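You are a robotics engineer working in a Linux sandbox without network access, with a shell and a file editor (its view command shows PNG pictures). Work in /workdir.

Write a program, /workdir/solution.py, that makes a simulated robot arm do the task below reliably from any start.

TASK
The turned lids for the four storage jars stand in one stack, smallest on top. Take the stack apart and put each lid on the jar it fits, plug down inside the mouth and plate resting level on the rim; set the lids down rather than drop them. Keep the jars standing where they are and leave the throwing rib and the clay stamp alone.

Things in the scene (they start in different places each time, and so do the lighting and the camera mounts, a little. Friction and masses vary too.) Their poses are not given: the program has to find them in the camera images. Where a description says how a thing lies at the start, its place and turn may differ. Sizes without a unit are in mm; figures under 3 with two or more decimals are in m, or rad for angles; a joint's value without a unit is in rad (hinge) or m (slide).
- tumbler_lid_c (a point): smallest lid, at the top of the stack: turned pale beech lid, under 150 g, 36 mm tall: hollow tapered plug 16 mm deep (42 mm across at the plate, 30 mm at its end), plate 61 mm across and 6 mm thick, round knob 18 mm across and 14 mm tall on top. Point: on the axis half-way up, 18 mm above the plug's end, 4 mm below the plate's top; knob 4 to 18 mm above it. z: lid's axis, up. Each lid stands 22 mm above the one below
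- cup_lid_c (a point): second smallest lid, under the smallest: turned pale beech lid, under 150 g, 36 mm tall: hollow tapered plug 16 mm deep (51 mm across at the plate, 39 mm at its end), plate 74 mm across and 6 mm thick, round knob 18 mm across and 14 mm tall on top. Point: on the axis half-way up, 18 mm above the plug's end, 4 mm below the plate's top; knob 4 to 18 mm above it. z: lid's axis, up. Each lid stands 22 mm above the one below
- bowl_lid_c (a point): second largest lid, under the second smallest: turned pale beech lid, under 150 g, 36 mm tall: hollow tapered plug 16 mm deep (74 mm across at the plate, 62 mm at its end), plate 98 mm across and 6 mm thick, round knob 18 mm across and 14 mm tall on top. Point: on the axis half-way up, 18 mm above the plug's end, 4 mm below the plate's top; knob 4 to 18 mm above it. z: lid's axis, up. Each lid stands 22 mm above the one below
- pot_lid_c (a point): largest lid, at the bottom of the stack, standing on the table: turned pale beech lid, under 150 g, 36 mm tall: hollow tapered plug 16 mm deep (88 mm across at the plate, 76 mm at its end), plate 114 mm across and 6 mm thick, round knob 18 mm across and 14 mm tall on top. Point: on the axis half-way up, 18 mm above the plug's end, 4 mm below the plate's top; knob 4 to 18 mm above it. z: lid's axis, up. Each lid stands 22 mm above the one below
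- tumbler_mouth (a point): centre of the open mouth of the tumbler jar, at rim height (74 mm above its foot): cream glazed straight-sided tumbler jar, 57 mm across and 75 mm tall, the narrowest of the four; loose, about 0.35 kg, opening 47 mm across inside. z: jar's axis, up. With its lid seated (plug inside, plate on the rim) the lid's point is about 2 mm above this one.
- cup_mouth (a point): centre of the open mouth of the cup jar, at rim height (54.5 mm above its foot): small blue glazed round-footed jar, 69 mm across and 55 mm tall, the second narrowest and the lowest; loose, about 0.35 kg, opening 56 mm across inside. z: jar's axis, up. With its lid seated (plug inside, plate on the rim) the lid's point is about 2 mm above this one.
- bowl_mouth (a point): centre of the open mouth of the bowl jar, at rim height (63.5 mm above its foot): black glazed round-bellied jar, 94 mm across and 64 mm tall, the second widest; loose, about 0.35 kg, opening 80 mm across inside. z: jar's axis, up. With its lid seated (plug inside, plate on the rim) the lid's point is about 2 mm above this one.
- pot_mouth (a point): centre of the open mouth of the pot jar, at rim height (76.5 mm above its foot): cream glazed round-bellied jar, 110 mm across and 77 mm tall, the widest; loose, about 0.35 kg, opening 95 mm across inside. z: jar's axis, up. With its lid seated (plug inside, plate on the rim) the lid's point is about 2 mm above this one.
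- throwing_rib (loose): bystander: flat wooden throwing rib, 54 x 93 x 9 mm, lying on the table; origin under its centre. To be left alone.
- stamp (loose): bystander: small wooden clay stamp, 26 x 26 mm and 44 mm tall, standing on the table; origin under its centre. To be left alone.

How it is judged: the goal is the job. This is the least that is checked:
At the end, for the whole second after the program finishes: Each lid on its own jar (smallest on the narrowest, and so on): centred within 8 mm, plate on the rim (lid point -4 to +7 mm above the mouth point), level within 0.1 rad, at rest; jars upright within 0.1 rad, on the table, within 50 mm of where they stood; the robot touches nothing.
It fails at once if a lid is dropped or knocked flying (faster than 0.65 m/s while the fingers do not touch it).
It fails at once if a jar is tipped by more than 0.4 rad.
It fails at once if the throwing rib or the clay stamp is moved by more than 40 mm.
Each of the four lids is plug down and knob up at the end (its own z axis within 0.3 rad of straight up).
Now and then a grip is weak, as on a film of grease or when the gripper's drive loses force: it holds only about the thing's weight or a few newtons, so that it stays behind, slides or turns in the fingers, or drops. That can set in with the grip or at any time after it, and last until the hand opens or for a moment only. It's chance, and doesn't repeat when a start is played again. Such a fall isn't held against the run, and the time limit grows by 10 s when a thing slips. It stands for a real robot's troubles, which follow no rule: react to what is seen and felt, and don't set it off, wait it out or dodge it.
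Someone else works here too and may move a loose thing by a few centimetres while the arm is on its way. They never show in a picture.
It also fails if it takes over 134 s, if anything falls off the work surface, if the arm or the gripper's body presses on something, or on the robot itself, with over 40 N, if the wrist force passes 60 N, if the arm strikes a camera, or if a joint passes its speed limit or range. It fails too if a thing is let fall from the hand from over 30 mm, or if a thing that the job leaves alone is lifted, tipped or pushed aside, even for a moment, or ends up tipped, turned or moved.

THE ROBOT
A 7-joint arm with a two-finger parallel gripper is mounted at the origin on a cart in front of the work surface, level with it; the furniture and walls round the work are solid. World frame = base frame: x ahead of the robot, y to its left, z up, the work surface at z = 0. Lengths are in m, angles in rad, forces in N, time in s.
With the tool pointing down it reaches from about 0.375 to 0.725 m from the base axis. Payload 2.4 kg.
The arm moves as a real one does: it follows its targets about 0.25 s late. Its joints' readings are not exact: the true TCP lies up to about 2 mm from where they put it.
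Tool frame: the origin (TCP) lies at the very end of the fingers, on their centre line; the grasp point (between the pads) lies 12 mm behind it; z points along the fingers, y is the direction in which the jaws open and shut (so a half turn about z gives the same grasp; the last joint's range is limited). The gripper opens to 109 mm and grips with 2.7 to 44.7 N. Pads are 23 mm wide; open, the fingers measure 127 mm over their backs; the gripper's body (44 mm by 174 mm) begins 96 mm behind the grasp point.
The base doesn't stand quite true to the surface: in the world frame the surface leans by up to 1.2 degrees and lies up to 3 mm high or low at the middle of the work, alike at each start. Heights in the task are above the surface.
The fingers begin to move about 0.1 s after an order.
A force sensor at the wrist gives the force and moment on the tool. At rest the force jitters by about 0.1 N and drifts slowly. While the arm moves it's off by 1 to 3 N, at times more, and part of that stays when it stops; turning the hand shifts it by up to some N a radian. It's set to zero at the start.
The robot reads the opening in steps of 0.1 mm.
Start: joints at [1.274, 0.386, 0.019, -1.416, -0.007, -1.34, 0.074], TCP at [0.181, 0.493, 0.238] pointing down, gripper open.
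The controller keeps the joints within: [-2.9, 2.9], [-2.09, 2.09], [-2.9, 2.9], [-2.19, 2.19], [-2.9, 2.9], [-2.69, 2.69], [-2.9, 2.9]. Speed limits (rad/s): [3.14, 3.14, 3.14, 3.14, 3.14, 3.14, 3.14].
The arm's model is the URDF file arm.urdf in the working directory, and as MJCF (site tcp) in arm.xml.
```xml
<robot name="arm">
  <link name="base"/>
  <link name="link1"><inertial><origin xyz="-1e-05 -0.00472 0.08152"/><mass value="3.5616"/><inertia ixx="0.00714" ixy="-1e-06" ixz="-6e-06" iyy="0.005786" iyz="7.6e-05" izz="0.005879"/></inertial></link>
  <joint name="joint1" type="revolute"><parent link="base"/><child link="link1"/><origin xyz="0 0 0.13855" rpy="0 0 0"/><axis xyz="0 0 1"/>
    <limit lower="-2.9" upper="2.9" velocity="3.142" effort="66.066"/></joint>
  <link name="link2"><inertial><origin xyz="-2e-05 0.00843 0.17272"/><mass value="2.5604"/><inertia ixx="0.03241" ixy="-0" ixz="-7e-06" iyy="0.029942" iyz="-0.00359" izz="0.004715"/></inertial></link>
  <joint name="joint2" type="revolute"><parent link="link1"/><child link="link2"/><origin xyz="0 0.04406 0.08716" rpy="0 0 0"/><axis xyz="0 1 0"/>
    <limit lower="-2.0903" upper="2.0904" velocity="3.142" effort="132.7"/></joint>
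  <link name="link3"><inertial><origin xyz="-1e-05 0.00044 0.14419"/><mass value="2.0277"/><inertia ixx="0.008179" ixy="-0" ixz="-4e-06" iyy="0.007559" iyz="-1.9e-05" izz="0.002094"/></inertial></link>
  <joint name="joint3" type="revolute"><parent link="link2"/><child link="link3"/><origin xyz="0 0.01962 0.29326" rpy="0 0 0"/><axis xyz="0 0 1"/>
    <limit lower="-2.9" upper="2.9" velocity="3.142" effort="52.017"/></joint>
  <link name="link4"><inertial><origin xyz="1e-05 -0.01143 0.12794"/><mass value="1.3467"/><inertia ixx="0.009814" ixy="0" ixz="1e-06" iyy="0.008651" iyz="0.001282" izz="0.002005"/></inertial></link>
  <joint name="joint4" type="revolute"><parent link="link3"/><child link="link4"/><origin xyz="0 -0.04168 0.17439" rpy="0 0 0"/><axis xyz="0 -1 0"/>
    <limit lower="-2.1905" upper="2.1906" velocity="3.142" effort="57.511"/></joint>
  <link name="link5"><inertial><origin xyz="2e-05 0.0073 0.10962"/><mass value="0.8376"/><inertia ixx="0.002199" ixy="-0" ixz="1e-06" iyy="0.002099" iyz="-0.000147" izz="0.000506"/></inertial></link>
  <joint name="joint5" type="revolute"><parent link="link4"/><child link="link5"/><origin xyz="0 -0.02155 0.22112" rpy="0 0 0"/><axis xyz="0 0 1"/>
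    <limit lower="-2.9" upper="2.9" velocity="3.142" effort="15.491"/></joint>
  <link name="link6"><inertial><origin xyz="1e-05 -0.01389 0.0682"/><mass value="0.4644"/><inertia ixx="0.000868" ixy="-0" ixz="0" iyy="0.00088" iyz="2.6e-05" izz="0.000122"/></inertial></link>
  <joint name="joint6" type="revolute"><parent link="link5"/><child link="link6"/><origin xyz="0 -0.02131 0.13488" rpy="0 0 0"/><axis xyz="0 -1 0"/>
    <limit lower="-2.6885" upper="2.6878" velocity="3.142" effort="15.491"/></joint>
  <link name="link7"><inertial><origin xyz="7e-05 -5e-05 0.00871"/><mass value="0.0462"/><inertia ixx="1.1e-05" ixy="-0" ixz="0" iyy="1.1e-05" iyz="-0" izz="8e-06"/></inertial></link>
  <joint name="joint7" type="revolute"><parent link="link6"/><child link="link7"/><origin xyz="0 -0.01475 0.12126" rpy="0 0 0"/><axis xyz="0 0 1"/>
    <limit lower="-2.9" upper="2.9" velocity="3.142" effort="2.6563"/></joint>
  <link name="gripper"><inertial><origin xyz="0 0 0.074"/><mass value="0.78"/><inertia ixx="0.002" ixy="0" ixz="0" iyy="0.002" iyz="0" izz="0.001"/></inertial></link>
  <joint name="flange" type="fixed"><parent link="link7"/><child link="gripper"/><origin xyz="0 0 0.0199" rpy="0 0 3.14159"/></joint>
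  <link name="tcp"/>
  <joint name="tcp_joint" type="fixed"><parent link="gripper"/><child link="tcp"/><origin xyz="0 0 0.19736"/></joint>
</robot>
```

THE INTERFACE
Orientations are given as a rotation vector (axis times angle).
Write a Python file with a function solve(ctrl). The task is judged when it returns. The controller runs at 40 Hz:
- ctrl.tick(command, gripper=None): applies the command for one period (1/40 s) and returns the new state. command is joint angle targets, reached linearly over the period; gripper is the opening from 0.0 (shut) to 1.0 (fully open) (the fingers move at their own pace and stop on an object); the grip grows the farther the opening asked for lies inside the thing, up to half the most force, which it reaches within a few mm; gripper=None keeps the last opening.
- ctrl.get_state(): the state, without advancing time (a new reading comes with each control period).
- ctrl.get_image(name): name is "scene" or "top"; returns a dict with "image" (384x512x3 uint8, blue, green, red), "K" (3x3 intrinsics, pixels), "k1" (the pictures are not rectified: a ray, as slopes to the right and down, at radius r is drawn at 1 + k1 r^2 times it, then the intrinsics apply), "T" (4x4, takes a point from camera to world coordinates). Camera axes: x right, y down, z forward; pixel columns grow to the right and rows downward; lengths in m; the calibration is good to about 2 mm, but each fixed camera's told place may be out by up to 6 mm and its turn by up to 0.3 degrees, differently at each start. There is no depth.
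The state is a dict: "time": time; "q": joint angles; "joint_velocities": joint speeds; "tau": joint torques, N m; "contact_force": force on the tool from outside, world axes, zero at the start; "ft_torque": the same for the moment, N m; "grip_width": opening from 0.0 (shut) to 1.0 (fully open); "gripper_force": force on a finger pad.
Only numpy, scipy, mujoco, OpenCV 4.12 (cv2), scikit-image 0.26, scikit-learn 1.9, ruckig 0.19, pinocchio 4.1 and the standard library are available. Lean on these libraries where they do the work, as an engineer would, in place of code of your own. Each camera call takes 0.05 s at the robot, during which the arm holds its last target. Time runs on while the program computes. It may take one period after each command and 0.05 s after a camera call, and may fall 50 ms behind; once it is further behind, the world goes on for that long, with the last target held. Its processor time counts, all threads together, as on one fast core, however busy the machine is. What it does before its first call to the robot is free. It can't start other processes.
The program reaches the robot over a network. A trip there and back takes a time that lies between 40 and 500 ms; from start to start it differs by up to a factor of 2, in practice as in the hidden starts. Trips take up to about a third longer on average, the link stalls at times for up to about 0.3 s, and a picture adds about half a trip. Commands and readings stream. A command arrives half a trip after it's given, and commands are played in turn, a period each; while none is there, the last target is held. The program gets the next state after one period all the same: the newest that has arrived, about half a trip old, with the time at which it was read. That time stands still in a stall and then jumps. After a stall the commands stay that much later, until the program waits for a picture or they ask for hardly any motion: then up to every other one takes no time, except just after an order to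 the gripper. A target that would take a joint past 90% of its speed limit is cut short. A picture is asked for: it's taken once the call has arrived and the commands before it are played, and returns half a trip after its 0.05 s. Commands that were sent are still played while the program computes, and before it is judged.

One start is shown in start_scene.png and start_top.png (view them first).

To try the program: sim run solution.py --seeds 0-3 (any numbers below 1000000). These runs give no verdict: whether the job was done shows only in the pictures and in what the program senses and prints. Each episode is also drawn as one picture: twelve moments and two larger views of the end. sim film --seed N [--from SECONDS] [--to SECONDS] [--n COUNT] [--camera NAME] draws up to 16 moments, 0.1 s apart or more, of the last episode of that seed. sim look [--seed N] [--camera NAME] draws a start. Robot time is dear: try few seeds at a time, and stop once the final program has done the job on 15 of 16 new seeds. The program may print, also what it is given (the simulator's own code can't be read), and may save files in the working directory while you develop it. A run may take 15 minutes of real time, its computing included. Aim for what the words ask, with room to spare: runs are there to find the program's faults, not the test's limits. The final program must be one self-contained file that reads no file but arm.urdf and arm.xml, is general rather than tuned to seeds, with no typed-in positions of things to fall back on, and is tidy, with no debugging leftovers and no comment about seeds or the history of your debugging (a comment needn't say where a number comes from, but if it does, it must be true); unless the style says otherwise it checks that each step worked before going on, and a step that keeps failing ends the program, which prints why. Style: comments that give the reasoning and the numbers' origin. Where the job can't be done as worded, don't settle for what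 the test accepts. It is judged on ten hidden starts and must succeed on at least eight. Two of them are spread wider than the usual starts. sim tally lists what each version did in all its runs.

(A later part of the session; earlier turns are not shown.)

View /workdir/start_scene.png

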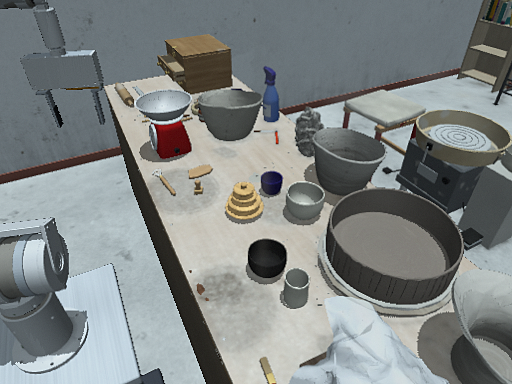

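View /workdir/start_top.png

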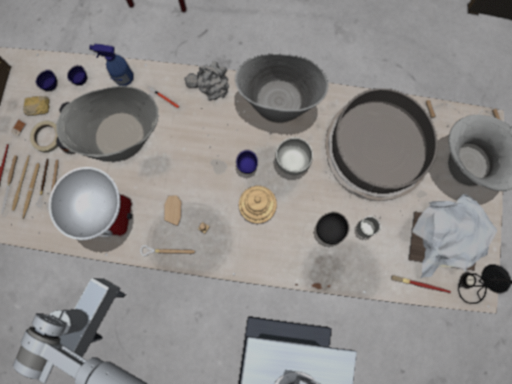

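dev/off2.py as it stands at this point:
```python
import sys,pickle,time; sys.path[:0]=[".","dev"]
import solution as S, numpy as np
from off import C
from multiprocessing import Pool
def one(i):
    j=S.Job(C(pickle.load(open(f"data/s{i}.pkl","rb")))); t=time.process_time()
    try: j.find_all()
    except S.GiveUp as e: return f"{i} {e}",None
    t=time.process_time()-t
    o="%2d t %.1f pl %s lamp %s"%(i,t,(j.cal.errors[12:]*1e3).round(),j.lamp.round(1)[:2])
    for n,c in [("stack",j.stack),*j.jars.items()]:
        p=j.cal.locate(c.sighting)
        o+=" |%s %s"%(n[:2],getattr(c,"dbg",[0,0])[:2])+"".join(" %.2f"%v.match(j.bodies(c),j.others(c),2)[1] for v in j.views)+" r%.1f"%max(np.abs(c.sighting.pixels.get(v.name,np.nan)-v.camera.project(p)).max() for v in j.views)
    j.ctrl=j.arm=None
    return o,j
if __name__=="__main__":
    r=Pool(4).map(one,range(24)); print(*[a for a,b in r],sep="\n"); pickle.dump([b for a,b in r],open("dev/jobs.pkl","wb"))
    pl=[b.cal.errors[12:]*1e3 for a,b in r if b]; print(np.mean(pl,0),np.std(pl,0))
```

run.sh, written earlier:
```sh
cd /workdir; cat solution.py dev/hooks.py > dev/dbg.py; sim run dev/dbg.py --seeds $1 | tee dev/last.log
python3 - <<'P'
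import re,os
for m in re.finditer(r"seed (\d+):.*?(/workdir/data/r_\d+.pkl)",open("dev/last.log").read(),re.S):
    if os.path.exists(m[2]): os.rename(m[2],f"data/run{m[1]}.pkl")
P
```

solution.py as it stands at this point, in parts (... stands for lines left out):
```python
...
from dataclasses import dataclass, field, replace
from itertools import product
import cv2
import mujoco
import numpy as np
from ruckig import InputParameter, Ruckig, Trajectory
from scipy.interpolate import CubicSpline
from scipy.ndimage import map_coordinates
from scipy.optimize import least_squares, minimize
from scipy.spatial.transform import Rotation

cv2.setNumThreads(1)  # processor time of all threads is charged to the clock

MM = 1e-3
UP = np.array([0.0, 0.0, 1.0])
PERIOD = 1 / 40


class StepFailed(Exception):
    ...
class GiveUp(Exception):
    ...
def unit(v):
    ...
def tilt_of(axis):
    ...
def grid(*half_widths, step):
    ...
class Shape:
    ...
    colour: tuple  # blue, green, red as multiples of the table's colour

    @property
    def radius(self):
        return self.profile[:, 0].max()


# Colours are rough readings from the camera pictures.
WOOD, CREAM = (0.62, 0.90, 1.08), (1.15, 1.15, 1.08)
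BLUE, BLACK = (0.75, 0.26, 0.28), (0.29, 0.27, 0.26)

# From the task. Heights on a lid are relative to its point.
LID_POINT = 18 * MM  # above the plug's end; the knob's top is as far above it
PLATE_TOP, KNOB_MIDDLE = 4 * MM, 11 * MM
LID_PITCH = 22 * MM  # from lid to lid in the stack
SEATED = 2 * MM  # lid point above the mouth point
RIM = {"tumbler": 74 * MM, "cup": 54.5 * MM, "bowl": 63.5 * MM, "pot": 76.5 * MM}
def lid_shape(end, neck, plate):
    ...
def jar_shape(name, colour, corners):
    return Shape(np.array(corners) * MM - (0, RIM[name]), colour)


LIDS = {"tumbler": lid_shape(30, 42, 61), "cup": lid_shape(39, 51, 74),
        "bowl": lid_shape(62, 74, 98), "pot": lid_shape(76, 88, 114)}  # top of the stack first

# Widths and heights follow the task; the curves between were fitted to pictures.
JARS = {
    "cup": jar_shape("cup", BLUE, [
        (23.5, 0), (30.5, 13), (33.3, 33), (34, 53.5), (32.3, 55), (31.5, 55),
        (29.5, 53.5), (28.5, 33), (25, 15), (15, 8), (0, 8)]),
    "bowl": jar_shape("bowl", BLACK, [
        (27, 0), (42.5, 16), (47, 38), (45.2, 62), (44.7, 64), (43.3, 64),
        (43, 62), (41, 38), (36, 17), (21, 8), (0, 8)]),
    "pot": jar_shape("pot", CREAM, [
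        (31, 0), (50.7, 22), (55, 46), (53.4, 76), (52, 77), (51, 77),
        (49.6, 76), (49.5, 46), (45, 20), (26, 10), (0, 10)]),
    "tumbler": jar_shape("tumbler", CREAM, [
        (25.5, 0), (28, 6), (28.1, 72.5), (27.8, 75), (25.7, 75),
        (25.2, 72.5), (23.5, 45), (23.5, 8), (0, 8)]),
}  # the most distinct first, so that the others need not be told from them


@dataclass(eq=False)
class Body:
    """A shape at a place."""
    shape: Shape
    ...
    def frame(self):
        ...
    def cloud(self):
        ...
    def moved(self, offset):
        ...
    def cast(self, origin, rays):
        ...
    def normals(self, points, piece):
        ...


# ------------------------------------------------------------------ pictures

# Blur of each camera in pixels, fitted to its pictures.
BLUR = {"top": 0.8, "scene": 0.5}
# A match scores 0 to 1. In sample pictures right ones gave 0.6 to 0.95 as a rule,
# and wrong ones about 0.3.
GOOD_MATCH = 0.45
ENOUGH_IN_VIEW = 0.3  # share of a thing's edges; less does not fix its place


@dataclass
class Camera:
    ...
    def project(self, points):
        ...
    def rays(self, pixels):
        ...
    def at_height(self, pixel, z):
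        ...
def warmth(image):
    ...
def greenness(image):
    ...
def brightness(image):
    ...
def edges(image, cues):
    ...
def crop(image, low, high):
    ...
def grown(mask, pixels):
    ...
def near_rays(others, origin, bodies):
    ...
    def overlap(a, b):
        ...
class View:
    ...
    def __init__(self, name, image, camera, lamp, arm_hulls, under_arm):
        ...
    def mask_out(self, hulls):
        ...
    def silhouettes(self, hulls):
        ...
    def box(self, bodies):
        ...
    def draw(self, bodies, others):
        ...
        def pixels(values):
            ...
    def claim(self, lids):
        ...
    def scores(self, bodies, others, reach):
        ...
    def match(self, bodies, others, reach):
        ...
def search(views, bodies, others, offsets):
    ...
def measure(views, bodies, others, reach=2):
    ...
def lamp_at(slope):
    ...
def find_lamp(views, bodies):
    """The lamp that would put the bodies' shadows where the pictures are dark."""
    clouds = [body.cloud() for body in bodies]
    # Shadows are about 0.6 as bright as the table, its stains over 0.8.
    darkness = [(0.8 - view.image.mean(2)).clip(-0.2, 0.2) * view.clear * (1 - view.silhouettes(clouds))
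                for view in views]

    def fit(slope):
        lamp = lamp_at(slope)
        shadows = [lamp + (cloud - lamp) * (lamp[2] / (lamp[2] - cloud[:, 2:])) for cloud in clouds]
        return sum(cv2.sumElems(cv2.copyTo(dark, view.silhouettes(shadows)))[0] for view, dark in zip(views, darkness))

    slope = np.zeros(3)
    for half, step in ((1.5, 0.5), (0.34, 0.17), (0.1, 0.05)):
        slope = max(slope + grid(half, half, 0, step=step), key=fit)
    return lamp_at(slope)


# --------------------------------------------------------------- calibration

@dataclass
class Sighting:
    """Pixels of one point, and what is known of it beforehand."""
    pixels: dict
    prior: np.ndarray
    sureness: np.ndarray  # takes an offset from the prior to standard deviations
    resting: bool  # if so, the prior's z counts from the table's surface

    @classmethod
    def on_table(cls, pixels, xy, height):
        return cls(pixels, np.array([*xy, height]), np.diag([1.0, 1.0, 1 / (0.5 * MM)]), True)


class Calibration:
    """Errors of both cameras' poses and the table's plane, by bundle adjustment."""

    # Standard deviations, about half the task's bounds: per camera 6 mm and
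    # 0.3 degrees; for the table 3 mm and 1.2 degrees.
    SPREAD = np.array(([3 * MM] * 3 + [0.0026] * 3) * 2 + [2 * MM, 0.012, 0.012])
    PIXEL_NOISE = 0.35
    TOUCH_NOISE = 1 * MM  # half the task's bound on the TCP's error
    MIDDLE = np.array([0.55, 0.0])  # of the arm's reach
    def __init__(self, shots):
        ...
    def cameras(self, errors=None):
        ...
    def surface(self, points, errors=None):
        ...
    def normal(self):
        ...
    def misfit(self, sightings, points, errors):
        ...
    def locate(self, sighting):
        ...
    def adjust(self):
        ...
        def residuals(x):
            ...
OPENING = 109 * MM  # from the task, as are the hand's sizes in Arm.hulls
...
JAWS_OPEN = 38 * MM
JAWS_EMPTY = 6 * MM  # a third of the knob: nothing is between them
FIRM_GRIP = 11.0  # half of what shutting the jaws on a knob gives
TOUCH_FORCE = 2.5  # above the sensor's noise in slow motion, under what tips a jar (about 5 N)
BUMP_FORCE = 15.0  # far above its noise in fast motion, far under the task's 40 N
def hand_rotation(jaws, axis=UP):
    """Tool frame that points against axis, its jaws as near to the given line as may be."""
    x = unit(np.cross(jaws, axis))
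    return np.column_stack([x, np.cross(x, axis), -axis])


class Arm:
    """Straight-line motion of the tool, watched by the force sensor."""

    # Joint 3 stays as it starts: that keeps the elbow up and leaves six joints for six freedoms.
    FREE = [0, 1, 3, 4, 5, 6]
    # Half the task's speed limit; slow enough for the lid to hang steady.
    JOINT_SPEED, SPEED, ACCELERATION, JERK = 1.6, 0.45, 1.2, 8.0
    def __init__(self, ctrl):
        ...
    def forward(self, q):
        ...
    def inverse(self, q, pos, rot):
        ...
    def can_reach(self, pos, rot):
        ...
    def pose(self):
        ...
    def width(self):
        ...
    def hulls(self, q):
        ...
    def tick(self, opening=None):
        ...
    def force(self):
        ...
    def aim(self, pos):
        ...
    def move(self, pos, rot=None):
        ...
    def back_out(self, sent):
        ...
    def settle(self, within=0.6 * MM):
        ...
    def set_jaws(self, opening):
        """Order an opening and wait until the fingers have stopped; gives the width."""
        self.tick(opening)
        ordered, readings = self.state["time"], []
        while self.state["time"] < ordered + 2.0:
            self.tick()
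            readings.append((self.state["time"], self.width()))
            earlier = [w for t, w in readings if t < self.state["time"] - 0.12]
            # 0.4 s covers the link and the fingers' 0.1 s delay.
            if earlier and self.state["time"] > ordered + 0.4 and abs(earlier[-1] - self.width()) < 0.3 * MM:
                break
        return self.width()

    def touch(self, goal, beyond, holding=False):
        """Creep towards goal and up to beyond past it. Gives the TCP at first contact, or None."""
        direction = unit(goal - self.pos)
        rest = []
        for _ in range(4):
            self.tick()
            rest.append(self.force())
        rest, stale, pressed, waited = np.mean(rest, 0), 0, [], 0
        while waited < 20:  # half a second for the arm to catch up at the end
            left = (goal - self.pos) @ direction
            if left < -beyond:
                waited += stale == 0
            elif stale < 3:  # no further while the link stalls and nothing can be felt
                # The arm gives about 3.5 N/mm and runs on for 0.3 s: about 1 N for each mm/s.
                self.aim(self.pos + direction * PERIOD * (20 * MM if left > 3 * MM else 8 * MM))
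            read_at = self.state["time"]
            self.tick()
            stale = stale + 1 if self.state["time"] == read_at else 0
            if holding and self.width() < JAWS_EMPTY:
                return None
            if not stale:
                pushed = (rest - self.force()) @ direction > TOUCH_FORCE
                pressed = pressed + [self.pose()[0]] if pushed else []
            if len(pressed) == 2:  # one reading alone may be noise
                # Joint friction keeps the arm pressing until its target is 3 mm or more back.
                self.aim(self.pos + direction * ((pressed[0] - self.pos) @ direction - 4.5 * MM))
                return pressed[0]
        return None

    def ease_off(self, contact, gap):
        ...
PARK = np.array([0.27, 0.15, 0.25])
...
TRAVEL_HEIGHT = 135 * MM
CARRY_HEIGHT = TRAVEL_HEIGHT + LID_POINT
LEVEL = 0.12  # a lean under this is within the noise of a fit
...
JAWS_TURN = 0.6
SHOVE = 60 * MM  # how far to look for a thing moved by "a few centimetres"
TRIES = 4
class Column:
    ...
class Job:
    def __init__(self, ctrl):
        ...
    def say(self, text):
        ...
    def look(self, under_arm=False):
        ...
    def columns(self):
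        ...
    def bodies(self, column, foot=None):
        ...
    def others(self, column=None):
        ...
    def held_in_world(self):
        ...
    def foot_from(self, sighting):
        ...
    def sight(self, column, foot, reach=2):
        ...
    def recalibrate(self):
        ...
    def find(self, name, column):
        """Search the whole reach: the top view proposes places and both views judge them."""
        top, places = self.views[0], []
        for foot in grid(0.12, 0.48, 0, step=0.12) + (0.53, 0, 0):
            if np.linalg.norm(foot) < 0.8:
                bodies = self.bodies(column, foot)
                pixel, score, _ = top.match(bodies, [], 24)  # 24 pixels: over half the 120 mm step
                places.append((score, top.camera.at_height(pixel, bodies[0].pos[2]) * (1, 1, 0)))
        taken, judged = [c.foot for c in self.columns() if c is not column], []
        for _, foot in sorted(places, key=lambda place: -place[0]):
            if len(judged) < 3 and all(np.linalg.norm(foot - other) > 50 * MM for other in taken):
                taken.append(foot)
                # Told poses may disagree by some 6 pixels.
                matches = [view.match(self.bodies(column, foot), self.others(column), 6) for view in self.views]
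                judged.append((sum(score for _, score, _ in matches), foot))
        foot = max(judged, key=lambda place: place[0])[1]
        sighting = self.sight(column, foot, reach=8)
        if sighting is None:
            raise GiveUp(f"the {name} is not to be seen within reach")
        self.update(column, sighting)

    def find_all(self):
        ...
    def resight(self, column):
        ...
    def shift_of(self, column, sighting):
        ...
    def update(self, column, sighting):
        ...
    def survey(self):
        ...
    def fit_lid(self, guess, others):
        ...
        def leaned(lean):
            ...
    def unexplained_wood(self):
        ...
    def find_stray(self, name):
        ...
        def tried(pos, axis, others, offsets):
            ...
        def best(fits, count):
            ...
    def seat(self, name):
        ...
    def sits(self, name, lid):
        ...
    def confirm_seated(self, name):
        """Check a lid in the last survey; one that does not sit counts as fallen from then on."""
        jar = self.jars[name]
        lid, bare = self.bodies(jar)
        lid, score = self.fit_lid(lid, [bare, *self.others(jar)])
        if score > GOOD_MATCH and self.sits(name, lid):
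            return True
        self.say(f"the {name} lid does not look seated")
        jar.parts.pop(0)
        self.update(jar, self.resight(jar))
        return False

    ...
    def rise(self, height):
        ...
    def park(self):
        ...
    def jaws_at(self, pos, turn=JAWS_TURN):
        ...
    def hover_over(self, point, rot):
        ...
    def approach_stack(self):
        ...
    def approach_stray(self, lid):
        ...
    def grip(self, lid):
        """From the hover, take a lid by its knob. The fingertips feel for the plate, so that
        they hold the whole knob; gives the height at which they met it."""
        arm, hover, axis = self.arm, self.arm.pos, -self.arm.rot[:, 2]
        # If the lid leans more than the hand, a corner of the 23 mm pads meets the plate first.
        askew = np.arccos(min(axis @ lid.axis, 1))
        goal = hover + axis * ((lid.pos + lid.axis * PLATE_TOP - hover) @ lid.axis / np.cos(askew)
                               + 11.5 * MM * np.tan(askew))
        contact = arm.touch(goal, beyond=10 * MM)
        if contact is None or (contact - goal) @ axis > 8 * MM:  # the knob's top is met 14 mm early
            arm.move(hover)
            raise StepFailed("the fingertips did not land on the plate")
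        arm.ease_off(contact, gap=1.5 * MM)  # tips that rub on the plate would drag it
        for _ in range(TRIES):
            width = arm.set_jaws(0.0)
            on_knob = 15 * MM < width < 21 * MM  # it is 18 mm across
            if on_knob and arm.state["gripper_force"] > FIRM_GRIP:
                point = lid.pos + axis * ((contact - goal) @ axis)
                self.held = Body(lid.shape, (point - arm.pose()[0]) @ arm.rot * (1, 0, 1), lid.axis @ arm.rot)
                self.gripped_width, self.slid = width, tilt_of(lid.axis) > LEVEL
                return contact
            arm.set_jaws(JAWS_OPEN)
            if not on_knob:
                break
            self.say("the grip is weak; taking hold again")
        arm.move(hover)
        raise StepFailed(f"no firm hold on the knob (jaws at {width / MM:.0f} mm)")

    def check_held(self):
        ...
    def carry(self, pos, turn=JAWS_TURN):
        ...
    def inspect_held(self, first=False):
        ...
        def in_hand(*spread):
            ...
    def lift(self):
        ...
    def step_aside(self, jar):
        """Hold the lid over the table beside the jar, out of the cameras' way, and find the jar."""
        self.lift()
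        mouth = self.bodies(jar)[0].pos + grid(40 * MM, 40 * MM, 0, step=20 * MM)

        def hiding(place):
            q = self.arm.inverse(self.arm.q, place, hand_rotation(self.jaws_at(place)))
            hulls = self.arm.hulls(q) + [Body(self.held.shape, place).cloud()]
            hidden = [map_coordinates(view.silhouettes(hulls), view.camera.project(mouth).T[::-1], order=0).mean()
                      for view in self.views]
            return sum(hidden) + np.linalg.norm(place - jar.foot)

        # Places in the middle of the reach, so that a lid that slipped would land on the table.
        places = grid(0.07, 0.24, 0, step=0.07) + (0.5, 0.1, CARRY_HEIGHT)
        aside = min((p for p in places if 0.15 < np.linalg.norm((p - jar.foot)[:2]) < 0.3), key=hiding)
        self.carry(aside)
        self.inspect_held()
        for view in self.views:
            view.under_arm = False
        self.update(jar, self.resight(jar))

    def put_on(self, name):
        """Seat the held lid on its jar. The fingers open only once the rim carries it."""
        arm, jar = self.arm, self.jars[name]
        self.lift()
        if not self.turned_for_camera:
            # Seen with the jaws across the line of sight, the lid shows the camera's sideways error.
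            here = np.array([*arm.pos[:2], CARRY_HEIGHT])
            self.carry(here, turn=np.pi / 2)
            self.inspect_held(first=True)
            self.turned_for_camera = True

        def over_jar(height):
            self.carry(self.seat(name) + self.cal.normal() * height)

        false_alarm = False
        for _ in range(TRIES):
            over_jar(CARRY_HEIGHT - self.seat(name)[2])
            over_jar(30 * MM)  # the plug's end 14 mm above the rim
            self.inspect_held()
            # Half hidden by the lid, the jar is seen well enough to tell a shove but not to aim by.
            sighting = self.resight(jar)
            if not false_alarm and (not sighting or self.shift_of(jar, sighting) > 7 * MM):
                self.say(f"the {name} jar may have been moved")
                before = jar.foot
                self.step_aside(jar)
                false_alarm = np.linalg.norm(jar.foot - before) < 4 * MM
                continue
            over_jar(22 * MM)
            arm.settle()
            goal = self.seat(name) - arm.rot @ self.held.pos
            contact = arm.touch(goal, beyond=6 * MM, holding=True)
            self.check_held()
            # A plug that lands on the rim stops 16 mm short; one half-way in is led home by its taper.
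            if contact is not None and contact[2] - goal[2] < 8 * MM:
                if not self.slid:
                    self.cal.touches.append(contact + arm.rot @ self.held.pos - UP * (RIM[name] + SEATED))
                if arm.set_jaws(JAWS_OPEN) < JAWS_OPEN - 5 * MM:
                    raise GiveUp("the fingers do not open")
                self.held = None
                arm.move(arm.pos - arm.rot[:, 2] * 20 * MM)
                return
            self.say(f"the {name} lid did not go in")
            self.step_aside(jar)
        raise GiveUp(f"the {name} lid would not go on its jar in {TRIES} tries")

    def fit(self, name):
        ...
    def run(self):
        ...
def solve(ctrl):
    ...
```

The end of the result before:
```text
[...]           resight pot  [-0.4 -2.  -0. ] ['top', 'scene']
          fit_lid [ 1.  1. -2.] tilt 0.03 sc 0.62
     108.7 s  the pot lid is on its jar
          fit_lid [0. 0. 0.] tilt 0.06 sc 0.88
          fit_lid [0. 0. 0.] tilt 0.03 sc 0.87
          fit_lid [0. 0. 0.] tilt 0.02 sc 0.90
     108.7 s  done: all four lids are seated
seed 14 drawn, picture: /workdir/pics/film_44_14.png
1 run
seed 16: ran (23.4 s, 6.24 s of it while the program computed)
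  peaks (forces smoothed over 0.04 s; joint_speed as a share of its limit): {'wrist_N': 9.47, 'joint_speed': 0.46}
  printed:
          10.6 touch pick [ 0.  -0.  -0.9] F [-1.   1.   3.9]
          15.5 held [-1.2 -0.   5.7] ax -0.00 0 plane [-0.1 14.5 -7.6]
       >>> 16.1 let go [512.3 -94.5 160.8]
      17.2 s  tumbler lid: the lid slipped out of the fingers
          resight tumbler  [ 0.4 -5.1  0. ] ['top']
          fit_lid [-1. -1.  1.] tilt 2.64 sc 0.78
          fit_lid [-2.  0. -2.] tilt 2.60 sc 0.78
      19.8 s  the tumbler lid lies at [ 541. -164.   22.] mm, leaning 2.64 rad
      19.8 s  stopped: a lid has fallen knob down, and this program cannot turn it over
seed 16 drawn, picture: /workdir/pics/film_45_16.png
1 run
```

```bash
cd /workdir; python3 - <<'E'
s=open("solution.py").read()
def rep(a,b):
    global s
    assert s.count(a)==1,(s.count(a),a)
    s=s.replace(a,b)
a=s.index("        if not self.turned_for_camera:"); b=s.index("            self.inspect_held()\n            # Half hidden")
s=s[:a]+'''
        def over_jar(height, turn=JAWS_TURN):
            self.carry(self.seat(name) + self.cal.normal() * height, turn)

        hover = 30 * MM  # the plug's end 14 mm above the rim
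        false_alarm = False
        for _ in range(TRIES):
            if self.turned_for_camera:
                over_jar(CARRY_HEIGHT - self.seat(name)[2])
            else:
                # Seen once with the jaws across the line of sight, a lid shows the camera's sideways error.
                over_jar(CARRY_HEIGHT - self.seat(name)[2], turn=np.pi / 2)
                over_jar(hover, turn=np.pi / 2)
                self.inspect_held(first=True)
                self.turned_for_camera = True
            over_jar(hover)
'''+s[b:]
a=s.index('        """Order an opening and wait'); b=s.index("    def touch(")
s=s[:a]+'''        """Order an opening and wait until the fingers have moved and stopped; gives the width."""
        start, deadline, readings = self.width(), self.state["time"] + 2.0, []
        while self.state["time"] < deadline:  # they need about half a second
            self.tick(opening)
            readings.append((self.state["time"], self.width()))
            earlier = [w for t, w in readings if t < self.state["time"] - 0.12]
            if earlier and abs(start - self.width()) > 2 * MM and abs(earlier[-1] - self.width()) < 0.3 * MM:
                break
        return self.width()

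'''+s[b:]
rep('''                pixel, score, _ = top.match(bodies, [], 24)  # 24 pixels: over half the 120 mm step
                places.append((score, top.camera.at_height(pixel, bodies[0].pos[2]) * (1, 1, 0)))
''','''                reach = 30  # pixels, about 80 mm: the windows overlap
                score, _ = top.scores(bodies, [], reach)
                for row, col in peak_local_max(score, min_distance=10, num_peaks=2, exclude_border=1):
                    pixel = top.camera.project(bodies[0].pos) + (col - reach, row - reach)
                    places.append((score[row, col], top.camera.at_height(pixel, bodies[0].pos[2]) * (1, 1, 0)))
''')
rep("from scipy.spatial.transform import Rotation\n","from scipy.spatial.transform import Rotation\nfrom skimage.feature import peak_local_max\n")
rep('''        self.say(f"the {name} lid does not look seated")
''','''        if self.arm.state["time"] > LAST_RESEAT:
            raise GiveUp(f"the {name} lid does not look seated, and there is no time to lift it again")
        self.say(f"the {name} lid does not look seated")
''')
rep("TRIES = 4\n","TRIES = 4\nLAST_RESEAT = 134 - 22  # the task's time limit, less what finding and seating a lid takes\n")
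rep("    # Half the task's speed limit; slow enough for the lid to hang steady.\n","    # Joints at half the task's speed limit; the tool's acceleration adds an eighth to a lid's weight.\n")
rep("gives the height at which they met it","gives the point at which they met it")
rep('''        return sum(cv2.sumElems(cv2.copyTo(dark, view.silhouettes(shadows)))[0] for view, dark in zip(views, darkness))''','''        return sum(dark[view.silhouettes(shadows) > 0].sum() for view, dark in zip(views, darkness))''')
rep('''    PIXEL_NOISE = 0.35
''','''    PIXEL_NOISE = 0.35  # about twice the residuals seen, to allow for errors of shape
''')
open("solution.py","w").write(s)
E
OMP_NUM_THREADS=1 python3 dev/off2.py | sed 's/\[0, 0\]//g' | cut -c1-150; bash dev/run.sh 20-22 | grep -v "resight stack U\|^    /work\|drawn"
```

```text
 0 t 6.1 pl [ 0.  9. -2.] lamp [0.5 0.2] |st  0.84 0.89 r0.2 |cu  0.93 0.77 r0.2 |bo  0.96 0.83 r0.1 |po  0.86 0.70 r0.2 |tu  0.75 0.75 r0.2
 1 t 5.7 pl [-1.  9.  1.] lamp [ 0.8 -0.1] |st  0.90 0.88 r0.1 |cu  0.94 0.81 r0.2 |bo  0.96 0.82 r0.1 |po  0.85 0.74 r0.0 |tu  0.84 0.78 r0.1
 2 t 5.2 pl [ 0. 11. -2.] lamp [0.6 0.8] |st  0.88 0.77 r0.1 |cu  0.88 0.80 r0.0 |bo  0.90 0.76 r0.1 |po  0.80 0.76 r0.1 |tu  0.76 0.69 r0.3
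 3 t 5.6 pl [  0.   7. -14.] lamp [ 0.3 -0.1] |st  0.89 0.89 r0.0 |cu  0.92 0.81 r0.1 |bo  0.93 0.79 r0.3 |po  0.71 0.69 r0.3 |tu  0.83 0.78 r0.2
 4 t 5.8 pl [-0.  6. -1.] lamp [0.6 0.2] |st  0.88 0.92 r0.1 |cu  0.92 0.78 r0.1 |bo  0.96 0.88 r0.2 |po  0.78 0.71 r0.2 |tu  0.92 0.80 r0.3
 5 t 5.5 pl [ 0. -2. -6.] lamp [ 0.2 -0.4] |st  0.81 0.89 r0.2 |cu  0.91 0.81 r0.2 |bo  0.94 0.82 r0.2 |po  0.72 0.72 r0.2 |tu  0.66 0.79 r0.5
 6 t 5.5 pl [ 0. 10. -7.] lamp [0.6 0. ] |st  0.91 0.87 r0.0 |cu  0.86 0.78 r0.0 |bo  0.94 0.84 r0.2 |po  0.85 0.74 r0.3 |tu  0.88 0.85 r0.1
 7 t 5.7 pl [-0. 11. -1.] lamp [0.5 0.1] |st  0.89 0.88 r0.0 |cu  0.93 0.78 r0.1 |bo  0.95 0.84 r0.3 |po  0.90 0.72 r0.2 |tu  0.88 0.78 r0.3
 8 t 5.6 pl [  0.  13. -10.] lamp [0.3 0. ] |st  0.81 0.89 r0.1 |cu  0.91 0.76 r0.1 |bo  0.96 0.89 r0.1 |po  0.77 0.69 r0.3 |tu  0.83 0.82 r0.2
 9 t 5.6 pl [0. 7. 1.] lamp [0.9 0.1] |st  0.88 0.92 r0.1 |cu  0.92 0.77 r0.1 |bo  0.95 0.81 r0.2 |po  0.85 0.67 r0.2 |tu  0.86 0.79 r0.0
10 t 5.5 pl [0. 4. 3.] lamp [ 0.2 -0.3] |st  0.92 0.91 r0.1 |cu  0.84 0.84 r0.1 |bo  0.96 0.76 r0.0 |po  0.71 0.77 r0.1 |tu  0.87 0.79 r0.0
11 t 5.4 pl [-0. 10. -9.] lamp [1.6 1. ] |st  0.87 0.72 r0.1 |cu  0.88 0.82 r0.1 |bo  0.84 0.78 r0.2 |po  0.75 0.71 r0.2 |tu  0.85 0.76 r0.2
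12 t 5.6 pl [-1. -1. -6.] lamp [0.5 0. ] |st  0.87 0.90 r0.2 |cu  0.91 0.72 r0.1 |bo  0.96 0.82 r0.2 |po  0.88 0.73 r0.2 |tu  0.89 0.74 r0.1
13 t 5.6 pl [-0. 13. -7.] lamp [0.3 0. ] |st  0.90 0.90 r0.1 |cu  0.91 0.81 r0.0 |bo  0.96 0.83 r0.1 |po  0.88 0.71 r0.2 |tu  0.90 0.83 r0.1
14 t 4.9 pl [ 0. 13.  0.] lamp [ 0.1 -0.5] |st  0.89 0.88 r0.1 |cu  0.88 0.79 r0.3 |bo  0.94 0.88 r0.0 |po  0.70 0.66 r0.2 |tu  0.81 0.79 r0.2
15 t 5.7 pl [-1.  8. -1.] lamp [ 0.5 -0.1] |st  0.86 0.90 r0.0 |cu  0.87 0.79 r0.2 |bo  0.97 0.83 r0.1 |po  0.82 0.73 r0.0 |tu  0.80 0.74 r0.2
16 t 5.5 pl [ 1. 14. -9.] lamp [ 0.6 -0.1] |st  0.91 0.88 r0.1 |cu  0.92 0.80 r0.1 |bo  0.96 0.82 r0.2 |po  0.88 0.71 r0.1 |tu  0.85 0.42 r0.0
17 t 5.7 pl [ 0. 11. -7.] lamp [0.8 0.2] |st  0.91 0.88 r0.2 |cu  0.89 0.78 r0.1 |bo  0.95 0.82 r0.1 |po  0.90 0.73 r0.1 |tu  0.85 0.75 r0.1
18 t 5.6 pl [-1. 11. -3.] lamp [0.2 0.2] |st  0.86 0.89 r0.1 |cu  0.92 0.79 r0.2 |bo  0.96 0.87 r0.1 |po  0.86 0.75 r0.1 |tu  0.86 0.77 r0.2
19 t 5.6 pl [-1. 10. -7.] lamp [ 0.2 -0.1] |st  0.87 0.91 r0.0 |cu  0.93 0.81 r0.2 |bo  0.95 0.84 r0.0 |po  0.87 0.70 r0.2 |tu  0.83 0.82 r0.2
20 t 5.8 pl [ 0. 13. -4.] lamp [-0.1 -1.5] |st  0.91 0.82 r0.1 |cu  0.91 0.83 r0.1 |bo  0.83 0.78 r0.3 |po  0.72 0.57 r0.1 |tu  0.90 0.66 r0.2
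21 t 5.3 pl [0. 8. 4.] lamp [ 0.6 -0.6] |st  0.87 0.94 r0.1 |cu  0.84 0.82 r0.1 |bo  0.94 0.83 r0.1 |po  0.89 0.76 r0.2 |tu  0.90 0.83 r0.1
22 t 5.5 pl [-0. 13. -9.] lamp [0.3 0.3] |st  0.80 0.84 r0.1 |cu  0.92 0.77 r0.1 |bo  0.95 0.84 r0.3 |po  0.87 0.71 r0.2 |tu  0.86 0.76 r0.1
23 t 5.6 pl [ 0.  7. -2.] lamp [1. 2.] |st  0.84 0.73 r0.2 |cu  0.82 0.82 r0.1 |bo  0.79 0.85 r0.2 |po  0.65 0.75 r0.1 |tu  0.85 0.80 r0.1
[-0.02  8.94 -3.97] [0.35 4.05 4.45]
seed 20: ran (81.23 s, 10.55 s of it while the program computed)
  peaks (forces smoothed over 0.04 s; joint_speed as a share of its limit): {'wrist_N': 9.29, 'joint_speed': 0.49}
  printed:
          9.5 touch pick [ 0.1 -0.2 -0.7] F [ 1.3 -0.4  3.4]
          14.4 held [-1.9  0.   6.1] ax 0.00 0 plane [-0.1 11.6 -4.3]
          16.6 held [-1.3  0.   6.1] ax 0.00 0 plane [-0.1 11.4 -4.1]
          resight tumbler U [-0.  -0.   0.1] ['scene']
          19.2 touch held [-0.1  0.   1.2] F [ 1.7 -0.3  3.4]
          fit_lid [0. 0. 2.] tilt 0.05 sc 0.83
      22.7 s  the tumbler lid is on its jar
          29.0 touch pick [ 0.1 -0.2 -0. ] F [ 0.9 -0.4  3.7]
          33.9 held [-2.6  0.   6.3] ax -0.00 0 plane [ 0.5 10.1 -6. ]
          resight cup U [ 0.1 -0.8  0.1] ['scene']
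          37.5 touch held [-0.2 -0.1 -1.4] F [ 0.9 -0.1  3.4]
          resight cup  [-0.9 -1.5  0.1] ['top', 'scene']
          fit_lid [0. 0. 0.] tilt 0.06 sc 0.87
      40.6 s  the cup lid is on its jar
          46.8 touch pick [ 0.1 -0.1  0.1] F [ 0.8 -0.4  3.4]
          51.8 held [-1.6 -0.   6.3] ax -0.00 0 plane [ 0.3 14.7 -7.7]
          resight bowl U [ 0.5  1.2 -0.2] ['scene']
          54.6 touch held [0.  0.  0.1] F [ 1.3 -0.1  3.3]
          fit_lid [-1. -1.  2.] tilt 0.01 sc 0.85
      58.0 s  the bowl lid is on its jar
          64.5 touch pick [ 0.  -0.   0.3] F [ 1.1 -0.2  3.5]
          70.6 held [-1.2  0.   5.7] ax -0.00 0 plane [ 0.4 15.  -7.8]
          resight pot U [1.  1.4 0. ] ['scene']
          73.4 touch held [-0.   0.   0.3] F [ 0.3 -0.1  3.6]
          fit_lid [0. 0. 2.] tilt 0.02 sc 0.85
      76.8 s  the pot lid is on its jar
          fit_lid [0. 0. 1.] tilt 0.02 sc 0.83
          fit_lid [0. 0. 0.] tilt 0.04 sc 0.87
          fit_lid [0. 0. 1.] tilt 0.02 sc 0.85
      76.8 s  done: all four lids are seated
seed 21: ran (78.76 s, 9.41 s of it while the program computed)
  peaks (forces smoothed over 0.04 s; joint_speed as a share of its limit): {'wrist_N': 8.37, 'joint_speed': 0.48}
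  printed:
          9.7 touch pick [ 0.2 -0.1 -4.9] F [-0.2 -0.6  3.1]
          14.7 held [0.9 0.  6. ] ax 0.00 0 plane [-1.7  7.9 -2.2]
          16.9 held [-2.2 -0.   5.7] ax -0.00 0 plane [-1.7  8.2 -2.7]
          resight tumbler U [-0.3  0.2  0. ] ['scene']
          19.4 touch held [-0.1 -0.   2.8] F [-0.1 -0.1  3.2]
          resight tumbler  [0.5 2.1 0.1] ['top', 'scene']
          fit_lid [0. 0. 2.] tilt 0.03 sc 0.90
      22.7 s  the tumbler lid is on its jar
          28.6 touch pick [ 0.2 -0.2 -0.2] F [-0.1 -0.6  3.2]
          33.4 held [-2.8 -0.   6. ] ax 0.00 0 plane [ 0.2  9.  -7.8]
          resight cup U [-0.5 -1.6  0. ] ['scene']
          36.6 touch held [ 0.2  0.1 -0.4] F [-0.1 -0.1  3. ]
          fit_lid [0. 0. 0.] tilt 0.02 sc 0.84
      39.7 s  the cup lid is on its jar
          45.8 touch pick [-0.1  0.3 -0. ] F [-0.2 -0.2  3.9]
          51.2 held [-1.2  0.   6.4] ax 0.00 0 plane [ 0.2 10.7 -7.8]
          resight bowl U [-0.4 -2.3  0.1] ['scene']
          54.0 touch held [ 0.  -0.  -0.5] F [ 0.1 -0.4  4.4]
          fit_lid [0. 0. 0.] tilt 0.01 sc 0.91
      57.3 s  the bowl lid is on its jar
          63.7 touch pick [ 0.1 -0.   0.2] F [-0.2 -0.2  3.4]
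          68.5 held [-1.7 -0.   6.2] ax 0.00 0 plane [ 0.  11.5 -7.1]
          resight pot U [ 0.4  0.9 -0.1] ['scene']
          71.3 touch held [-0.  -0.1  0.6] F [-0.2 -0.1  3.2]
          fit_lid [0. 0. 1.] tilt 0.02 sc 0.90
      74.4 s  the pot lid is on its jar
          fit_lid [0. 0. 1.] tilt 0.03 sc 0.90
          fit_lid [0. 0. 0.] tilt 0.03 sc 0.84
          fit_lid [0. 0. 0.] tilt 0.01 sc 0.90
      74.4 s  done: all four lids are seated
seed 22: ran (83.13 s, 8.86 s of it while the program computed)
  peaks (forces smoothed over 0.04 s; joint_speed as a share of its limit): {'wrist_N': 12.89, 'joint_speed': 0.49}
  printed:
          9.8 touch pick [ 0.1 -0.   0. ] F [-0.3  0.5  3.4]
          14.8 held [-0.3 -0.   6.3] ax 0.00 0 plane [ -0.1  13.4 -10.2]
          16.9 held [0.7 0.  6.4] ax -0.00 0 plane [-0.  13.5 -9.6]
          resight tumbler U [-0.7 -1.   0.1] ['scene']
          20.1 touch held [-0.   0.1  0. ] F [-0.9  0.4  3.1]
          fit_lid [0. 0. 0.] tilt 0.02 sc 0.84
      23.8 s  the tumbler lid is on its jar
          29.7 touch pick [ 0.1 -0.   0.2] F [-0.2  0.9  3.3]
          35.5 held [-1.9 -0.   5.6] ax 0.00 0 plane [ 0.  13.8 -9.6]
          resight cup U [-0.3 -0.6 -0.1] ['scene']
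          38.3 touch held [0.3 0.1 0.2] F [-0.5  0.4  3.1]
          resight cup  [-0.6 -2.8  0. ] ['top', 'scene']
          fit_lid [0. 0. 0.] tilt 0.04 sc 0.85
      41.7 s  the cup lid is on its jar
          47.8 touch pick [0.  0.  0.3] F [-0.4  0.6  4. ]
          54.2 held [-0.2 -0.   5.5] ax -0.00 0 plane [ 0.1 13.6 -9.4]
          resight bowl U [-0.9 -2.5  0.2] ['scene']
          57.2 touch held [0.  0.  0.9] F [-0.6  0.4  4. ]
          fit_lid [0. 0. 1.] tilt 0.02 sc 0.83
      60.8 s  the bowl lid is on its jar
          67.1 touch pick [ 0.  -0.   0.5] F [-0.2  0.8  3.2]
      72.9 s  the lid has shifted in the fingers
          72.9 held [-1.3  0.  11.4] ax 0.00 0 plane [ 0.2 14.1 -8.4]
          resight pot U [ 1.7  2.2 -0.1] ['scene']
          76.2 touch held [-0.1 -0.   0.4] F [0.1 0.7 2.8]
          fit_lid [0. 0. 0.] tilt 0.03 sc 0.81
      79.9 s  the pot lid is on its jar
          fit_lid [0. 0. 0.] tilt 0.03 sc 0.84
          fit_lid [0. 0. 0.] tilt 0.05 sc 0.85
          fit_lid [0. 0. 1.] tilt 0.01 sc 0.83
      79.9 s  done: all four lids are seated
3 run
```

```bash
cd /workdir; python3 - <<'E'
s=open("solution.py").read()
def rep(a,b):
    global s
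    assert s.count(a)==1,(s.count(a),a)
    s=s.replace(a,b)
rep("arm.touch(goal, beyond=10 * MM)","arm.touch(goal, beyond=13 * MM)  # the next plate is 22 mm lower")
rep("beyond=6 * MM, holding=True","beyond=8 * MM, holding=True")
rep("# and wrong ones about 0.3.","# and the best wrong ones 0.2 to 0.5.")
rep("# Colours are rough readings from","# Colours are rough estimates from")
rep("# Shadows are about 0.6 as bright as the table, its stains over 0.8.","# In the pictures shadows are about 0.6 as bright as the table; 0.8 lies half-way.")
rep("# Widths and heights follow the task; the curves between were fitted to pictures.","# Corners in mm. Overall sizes follow the task; the outlines and lips were fitted to pictures.")
rep("}  # the most distinct first, so that the others need not be told from them","}")
open("solution.py","w").write(s)
E
sed -n '1,30p;195,392p' solution.py; sed -n '/def columns/,/def unexplained_wood/p' solution.py; python3 -m pyflakes solution.py 2>&1 | head
```

```text
"""Take a stack of four lids apart and seat each lid on its jar.

Plan: find the jars and the stack by matching drawings of their shapes to both
cameras, then for each lid grip the knob, carry it over its jar, lower it until
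the rim is felt, let go, and look whether it sits. The cameras' told poses are
off by more than a plug's clearance, so they are corrected on the way from what
both cameras see, from the lid in the hand and from every touch.

Units are m, rad, N and s. "The task" below means the task's description.
"""
from dataclasses import dataclass, field, replace
from itertools import product

import cv2
import mujoco
import numpy as np
from ruckig import InputParameter, Ruckig, Trajectory
from scipy.interpolate import CubicSpline
from scipy.ndimage import map_coordinates
from scipy.optimize import least_squares, minimize
from scipy.spatial.transform import Rotation
from skimage.feature import peak_local_max

cv2.setNumThreads(1)  # processor time of all threads is charged to the clock

MM = 1e-3
UP = np.array([0.0, 0.0, 1.0])
PERIOD = 1 / 40



    def project(self, points):
        local = (points - self.centre) @ self.rot
        xy = local[..., :2] / local[..., 2:]
        xy = xy * (1 + self.k1 * (xy * xy).sum(-1, keepdims=True))
        return xy * np.diag(self.K)[:2] + self.K[:2, 2]

    def rays(self, pixels):
        xy = drawn = (pixels - self.K[:2, 2]) / np.diag(self.K)[:2]
        for _ in range(5):
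            xy = drawn / (1 + self.k1 * (xy * xy).sum(-1, keepdims=True))
        return np.concatenate([xy, np.ones_like(xy[..., :1])], -1) @ self.rot.T

    def at_height(self, pixel, z):
        ray = self.rays(pixel)
        return self.centre + ray * (z - self.centre[2]) / ray[2]


def warmth(image):
    """Red over blue, nearly the same in shade: 0 on the table, about 0.7 on wood."""
    return 1.6 * (image[..., 2] - image[..., 0]) / (image.mean(2) + 0.15)


def greenness(image):
    """Green over red, magnified: the faint tint that tells cream glaze from the table, also in shade."""
    return (8 * (image[..., 1] - image[..., 2]) / (image.mean(2) + 0.15)).clip(-0.4, 0.8)


def brightness(image):
    return np.log(image.mean(2) + 0.05)


def edges(image, cues):
    """Gradients of the cues, levelled so that faint edges count too."""
    channels = cv2.GaussianBlur(np.dstack([cue(image) for cue in cues]), (0, 0), 0.6)
    slope = np.dstack([cv2.Sobel(channels, cv2.CV_32F, 1, 0, scale=1 / 8),
                       cv2.Sobel(channels, cv2.CV_32F, 0, 1, scale=1 / 8)])
    return slope / np.sqrt((slope * slope).sum(2, keepdims=True) + 0.12 ** 2)


def crop(image, low, high):
    """A window of the image, zero where it lies outside."""
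    out = np.zeros((*(high - low)[::-1], *image.shape[2:]), image.dtype)
    a, b = np.maximum(low, 0), np.minimum(high, image.shape[1::-1])
    if (b > a).all():
        out[a[1] - low[1]:b[1] - low[1], a[0] - low[0]:b[0] - low[0]] = image[a[1]:b[1], a[0]:b[0]]
    return out


def grown(mask, pixels):
    return cv2.dilate(mask.astype(np.float32), np.ones((2 * pixels + 1,) * 2))


def near_rays(others, origin, bodies):
    """Those of the others that, seen from origin, may overlap the bodies."""
    def overlap(a, b):
        sizes = [np.linalg.norm(c.shape.profile, axis=1).max() / np.linalg.norm(c.pos - origin) for c in (a, b)]
        return np.linalg.norm(unit(a.pos - origin) - unit(b.pos - origin)) < sum(sizes)
    return [other for other in others if any(overlap(other, body) for body in bodies)]


class View:
    """One picture, with the arm masked out, and shape matching in it."""

    def __init__(self, name, image, camera, lamp, arm_hulls, under_arm):
        self.name, self.camera, self.lamp, self.under_arm = name, camera, lamp, under_arm
        self.size = image.shape[:2]
        self.clear = np.zeros(self.size, np.float32)
        self.clear[2:-2, 2:-2] = 1  # the picture's border is no edge
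        self.mask_out(arm_hulls)
        self.unclaimed = np.ones(self.size, np.float32)
        # Most of the reach's middle is bare table; dividing by it cancels the light's colour.
        u, v = np.rint(camera.project(grid(0.12, 0.25, 0, step=0.02) + (0.52, 0, 0))).astype(int).T
        u, v = u.clip(0, self.size[1] - 1), v.clip(0, self.size[0] - 1)
        self.image = (image / np.median(image[v, u][self.clear[v, u] > 0], 0)).astype(np.float32)

    def mask_out(self, hulls):
        self.clear *= 1 - grown(self.silhouettes(hulls), 1)

    def silhouettes(self, hulls):
        mask = np.zeros(self.size, np.uint8)
        for points in hulls:
            # Far outside the picture the lens formula folds back; drop such points.
            local = (points - self.camera.centre) @ self.camera.rot
            points = points[np.hypot(local[:, 0], local[:, 1]) < 1.3 * local[:, 2]]
            if len(points) > 2:
                outline = cv2.convexHull(np.rint(self.camera.project(points)).astype(np.int32))
                cv2.fillConvexPoly(mask, outline, 1)
        return mask

    def box(self, bodies):
        pixels = self.camera.project(np.vstack([body.cloud() for body in bodies]))
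        return np.floor(pixels.min(0)).astype(int) - 4, np.ceil(pixels.max(0)).astype(int) + 5

    def draw(self, bodies, others):
        """Draw the bodies among the others: corner, picture, their mask, its hidden part."""
        low, high = self.box(bodies)
        width, height = high - low
        u, v = np.meshgrid(low[0] - 0.25 + np.arange(2 * width) / 2,  # four rays a pixel
                           low[1] - 0.25 + np.arange(2 * height) / 2)
        eye, rays = self.camera.centre, self.camera.rays(np.column_stack([u.ravel(), v.ravel()]))
        depth = (-5 * MM - eye[2]) / rays[:, 2]  # the table, low enough not to cut into anything
        normal, colour = np.tile(UP, (len(rays), 1)), np.ones((len(rays), 3), np.float32)
        own, hidden = np.zeros((2, len(rays)), np.float32)
        for body in [*bodies, *near_rays(others, eye, bodies)]:
            index, t, piece = body.cast(eye, rays)
            front = t < depth[index]
            index, t, piece = index[front], t[front], piece[front]
            depth[index], colour[index] = t, body.shape.colour
            normal[index] = body.normals(eye + rays[index] * t[:, None], piece)
            if body in bodies:
                own[index] = 1
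            else:
                hidden[index] = own[index]

        # Beams end 1 mm off the surface, so that it does not shade itself.
        beams = eye + rays * depth[:, None] + normal * MM - self.lamp
        direct = ((normal * beams).sum(1) / beams[:, 2]).clip(0, 1.2)
        lit = np.flatnonzero(direct)
        for body in [*bodies, *near_rays(others, self.lamp, bodies)]:
            index, t, _ = body.cast(self.lamp, beams[lit])
            direct[lit[index[t < 1]]] = 0
        # Shares of even light, light from above and the lamp's, fitted to pictures.
        colour *= (0.45 + 0.15 * normal[:, 2].clip(0, 1) + 0.4 * direct)[:, None]

        def pixels(values):
            return cv2.resize(values.reshape(2 * height, 2 * width, -1), (width, height),
                              interpolation=cv2.INTER_AREA)

        picture = cv2.GaussianBlur(pixels(colour), (0, 0), BLUR[self.name])
        return low, picture, pixels(own) > 0.2, pixels(hidden) > 0.2

    def claim(self, lids):
        """Edges that these known lids account for no longer speak for anything else."""
        low, picture, own, _ = self.draw(lids, [])
        high, cues = low + own.shape[::-1], (warmth, brightness)
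        drawn, seen = edges(picture, cues), edges(crop(self.image, low, high), cues)
        rows, cols = np.nonzero((drawn * seen).sum(2) > 0.5 * (seen * seen).sum(2) + 0.02)
        self.unclaimed[(rows + low[1]).clip(0, self.size[0] - 1), (cols + low[0]).clip(0, self.size[1] - 1)] = 0

    def scores(self, bodies, others, reach):
        """For each pixel shift up to reach: the edges' correlation and the share in view."""
        low, picture, own, hidden = self.draw(bodies, others)
        region = grown(own & ~hidden, 2) * (1 - hidden).astype(np.float32)
        colour = bodies[0].shape.colour
        cues = [greenness if colour == CREAM else warmth]
        # The arm's shadow is not drawn. Pale things under it are known by colour alone.
        if not (self.under_arm and colour in (WOOD, CREAM)):
            cues.append(brightness)
        template = edges(picture, cues) * region[..., None]
        energy = (template * template).sum(2)
        low, high = low - reach, low + own.shape[::-1] + reach
        clear = crop(self.clear, low, high)
        window = edges(crop(self.image, low, high), cues) * (clear * crop(self.unclaimed, low, high))[..., None]
        common = cv2.matchTemplate(window, template, cv2.TM_CCORR)
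        found = cv2.matchTemplate((window * window).sum(2), region, cv2.TM_CCORR)
        expected = cv2.matchTemplate(clear, energy, cv2.TM_CCORR)
        uncovered = np.sqrt(1 - hidden.sum() / own.sum())  # edges go as the root of the area
        return common / np.sqrt((expected + 1) * (found + 1)), uncovered * expected / (energy.sum() + 1e-6)

    def match(self, bodies, others, reach):
        """Best pixel for the first body's point, with its score and share in view."""
        score, share = self.scores(bodies, others, reach + 1)
        row, col = np.add(np.unravel_index(score[1:-1, 1:-1].argmax(), (2 * reach + 1,) * 2), 1)
        shift = [index - reach - 1 + np.clip(0.5 * (a - c) / min(a - 2 * b + c, -1e-6), -1, 1)
                 for index, (a, b, c) in ((col, score[row, col - 1:col + 2]),  # a parabola's peak
                                          (row, score[row - 1:row + 2, col]))]
        return self.camera.project(bodies[0].pos) + shift, score[row, col], share[row, col]


def search(views, bodies, others, offsets):
    """The offset of the bodies that suits all views best, and its score."""
    total = weight = 0
    for view in views:
        shifts = view.camera.project(bodies[0].pos + offsets) - view.camera.project(bodies[0].pos)
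        reach = int(np.abs(shifts).max()) + 1
        score, share = view.scores(bodies, others, reach)
        where = (shifts + reach).T[::-1]
        share = map_coordinates(share, where, order=1)
        total = total + share * map_coordinates(score, where, order=3, mode="nearest")
        weight = weight + share
    joint = total / np.maximum(weight, 0.5)  # a sliver in view matches anything
    best = (joint - np.linalg.norm(offsets, axis=1)).argmax()  # 0.001 a mm: of equals take the nearest
    return offsets[best], float(joint[best])


def measure(views, bodies, others, reach=2):
    """The first body's pixel in each view that shows the bodies well."""
    pixels = {}
    for view in views:
        pixel, _, share = view.match(bodies, others, reach)
        if share > ENOUGH_IN_VIEW:
            # Drawn again on the spot, the peak is free of interpolation error.
            offset = view.camera.at_height(pixel, bodies[0].pos[2]) - bodies[0].pos
            pixel, score, _ = view.match([body.moved(offset) for body in bodies], others, 1)
            if score > GOOD_MATCH:
                pixels[view.name] = pixel
    return pixels
    def columns(self):
        return [c for c in (self.stack, *self.jars.values()) if c.parts and c.foot is not None]

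    def bodies(self, column, foot=None):
        foot, normal = column.foot if foot is None else foot, self.cal.normal()
        return [Body(shape, foot + normal * height, normal) for shape, height in column.parts]

    def others(self, column=None):
        """All known bodies but those of one column."""
        return [body for c in self.columns() if c is not column for body in self.bodies(c)]

    def held_in_world(self):
        pos, rot = self.arm.pose()
        return Body(self.held.shape, pos + rot @ self.held.pos, rot @ self.held.axis)

    def foot_from(self, sighting):
        return self.cal.locate(sighting) - self.cal.normal() * sighting.prior[2]

    def sight(self, column, foot, reach=2):
        bodies = self.bodies(column, foot)
        pixels = measure(self.views, bodies, self.others(column), reach)
        return Sighting.on_table(pixels, bodies[0].pos[:2], column.parts[0][1]) if pixels else None

    def recalibrate(self):
        self.cal.adjust()
        for view in self.views:
            view.camera = self.cal.cameras()[view.name]
        for column in self.columns():
            column.foot = self.foot_from(column.sighting)

    def find(self, name, column):
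        """Search the whole reach: the top view proposes places and both views judge them."""
        top, places = self.views[0], []
        for foot in grid(0.12, 0.48, 0, step=0.12) + (0.53, 0, 0):
            if np.linalg.norm(foot) < 0.8:
                bodies = self.bodies(column, foot)
                reach = 30  # pixels, about 80 mm: the windows overlap
                score, _ = top.scores(bodies, [], reach)
                for row, col in peak_local_max(score, min_distance=10, num_peaks=2, exclude_border=1):
                    pixel = top.camera.project(bodies[0].pos) + (col - reach, row - reach)
                    places.append((score[row, col], top.camera.at_height(pixel, bodies[0].pos[2]) * (1, 1, 0)))
        taken, judged = [c.foot for c in self.columns() if c is not column], []
        for _, foot in sorted(places, key=lambda place: -place[0]):
            if len(judged) < 3 and all(np.linalg.norm(foot - other) > 50 * MM for other in taken):
                taken.append(foot)
                # Told poses may disagree by some 6 pixels.
                matches = [view.match(self.bodies(column, foot), self.others(column), 6) for view in self.views]
                judged.append((sum(score for _, score, _ in matches), foot))
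        foot = max(judged, key=lambda place: place[0])[1]
        sighting = self.sight(column, foot, reach=8)
        if sighting is None:
            raise GiveUp(f"the {name} is not to be seen within reach")
        self.update(column, sighting)

    def find_all(self):
        self.look()
        self.find("stack", self.stack)
        for name in ("cup", "bowl"):
            self.find(f"{name} jar", self.jars[name])
        # The cream jars are as bright as the table and show only by light and shade.
        self.lamp = find_lamp(self.views, self.others())
        for view in self.views:
            view.lamp = self.lamp
        for name in ("pot", "tumbler"):
            self.find(f"{name} jar", self.jars[name])
        # With rough calibration and all neighbours known, measure once more.
        for _ in range(2):
            self.cal.sightings = [c.sighting for c in self.columns()]
            self.recalibrate()
            for column in self.columns():
                column.sighting = self.sight(column, column.foot, reach=3) or column.sighting

    def resight(self, column):
        """Search for a column round its last place; gives a sighting or None."""
        offset, _ = search(self.views, self.bodies(column), self.others(column),
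                           grid(SHOVE, SHOVE, 0, step=1.5 * MM))
        return self.sight(column, column.foot + offset)

    def shift_of(self, column, sighting):
        return np.linalg.norm(self.foot_from(sighting) - column.foot)

    def update(self, column, sighting):
        if sighting:
            column.sighting, column.foot = sighting, self.foot_from(sighting)

    def survey(self):
        """Get out of the cameras' way and update everything."""
        self.park()
        self.arm.settle(within=10 * MM)
        self.look()
        for column in self.columns():
            self.update(column, self.resight(column))

    def fit_lid(self, guess, others):
        """Refine a loose lid's place and lean from both views; gives the lid and its score."""
        frame, offsets = guess.frame(), grid(9 * MM, 9 * MM, 9 * MM, step=1 * MM)

        def leaned(lean):
            lid = replace(guess, axis=unit(frame @ (*lean, 1.0)))
            offset, score = search(self.views, [lid], others, offsets)
            return lid.moved(offset), score

        best = minimize(lambda lean: -leaned(lean)[1], (0, 0), method="Nelder-Mead", options={
            "initial_simplex": [(0.12, 0), (-0.06, 0.1), (-0.06, -0.1)], "xatol": 0.02, "maxfev": 20})
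        return leaned(best.x)

    def unexplained_wood(self):
```

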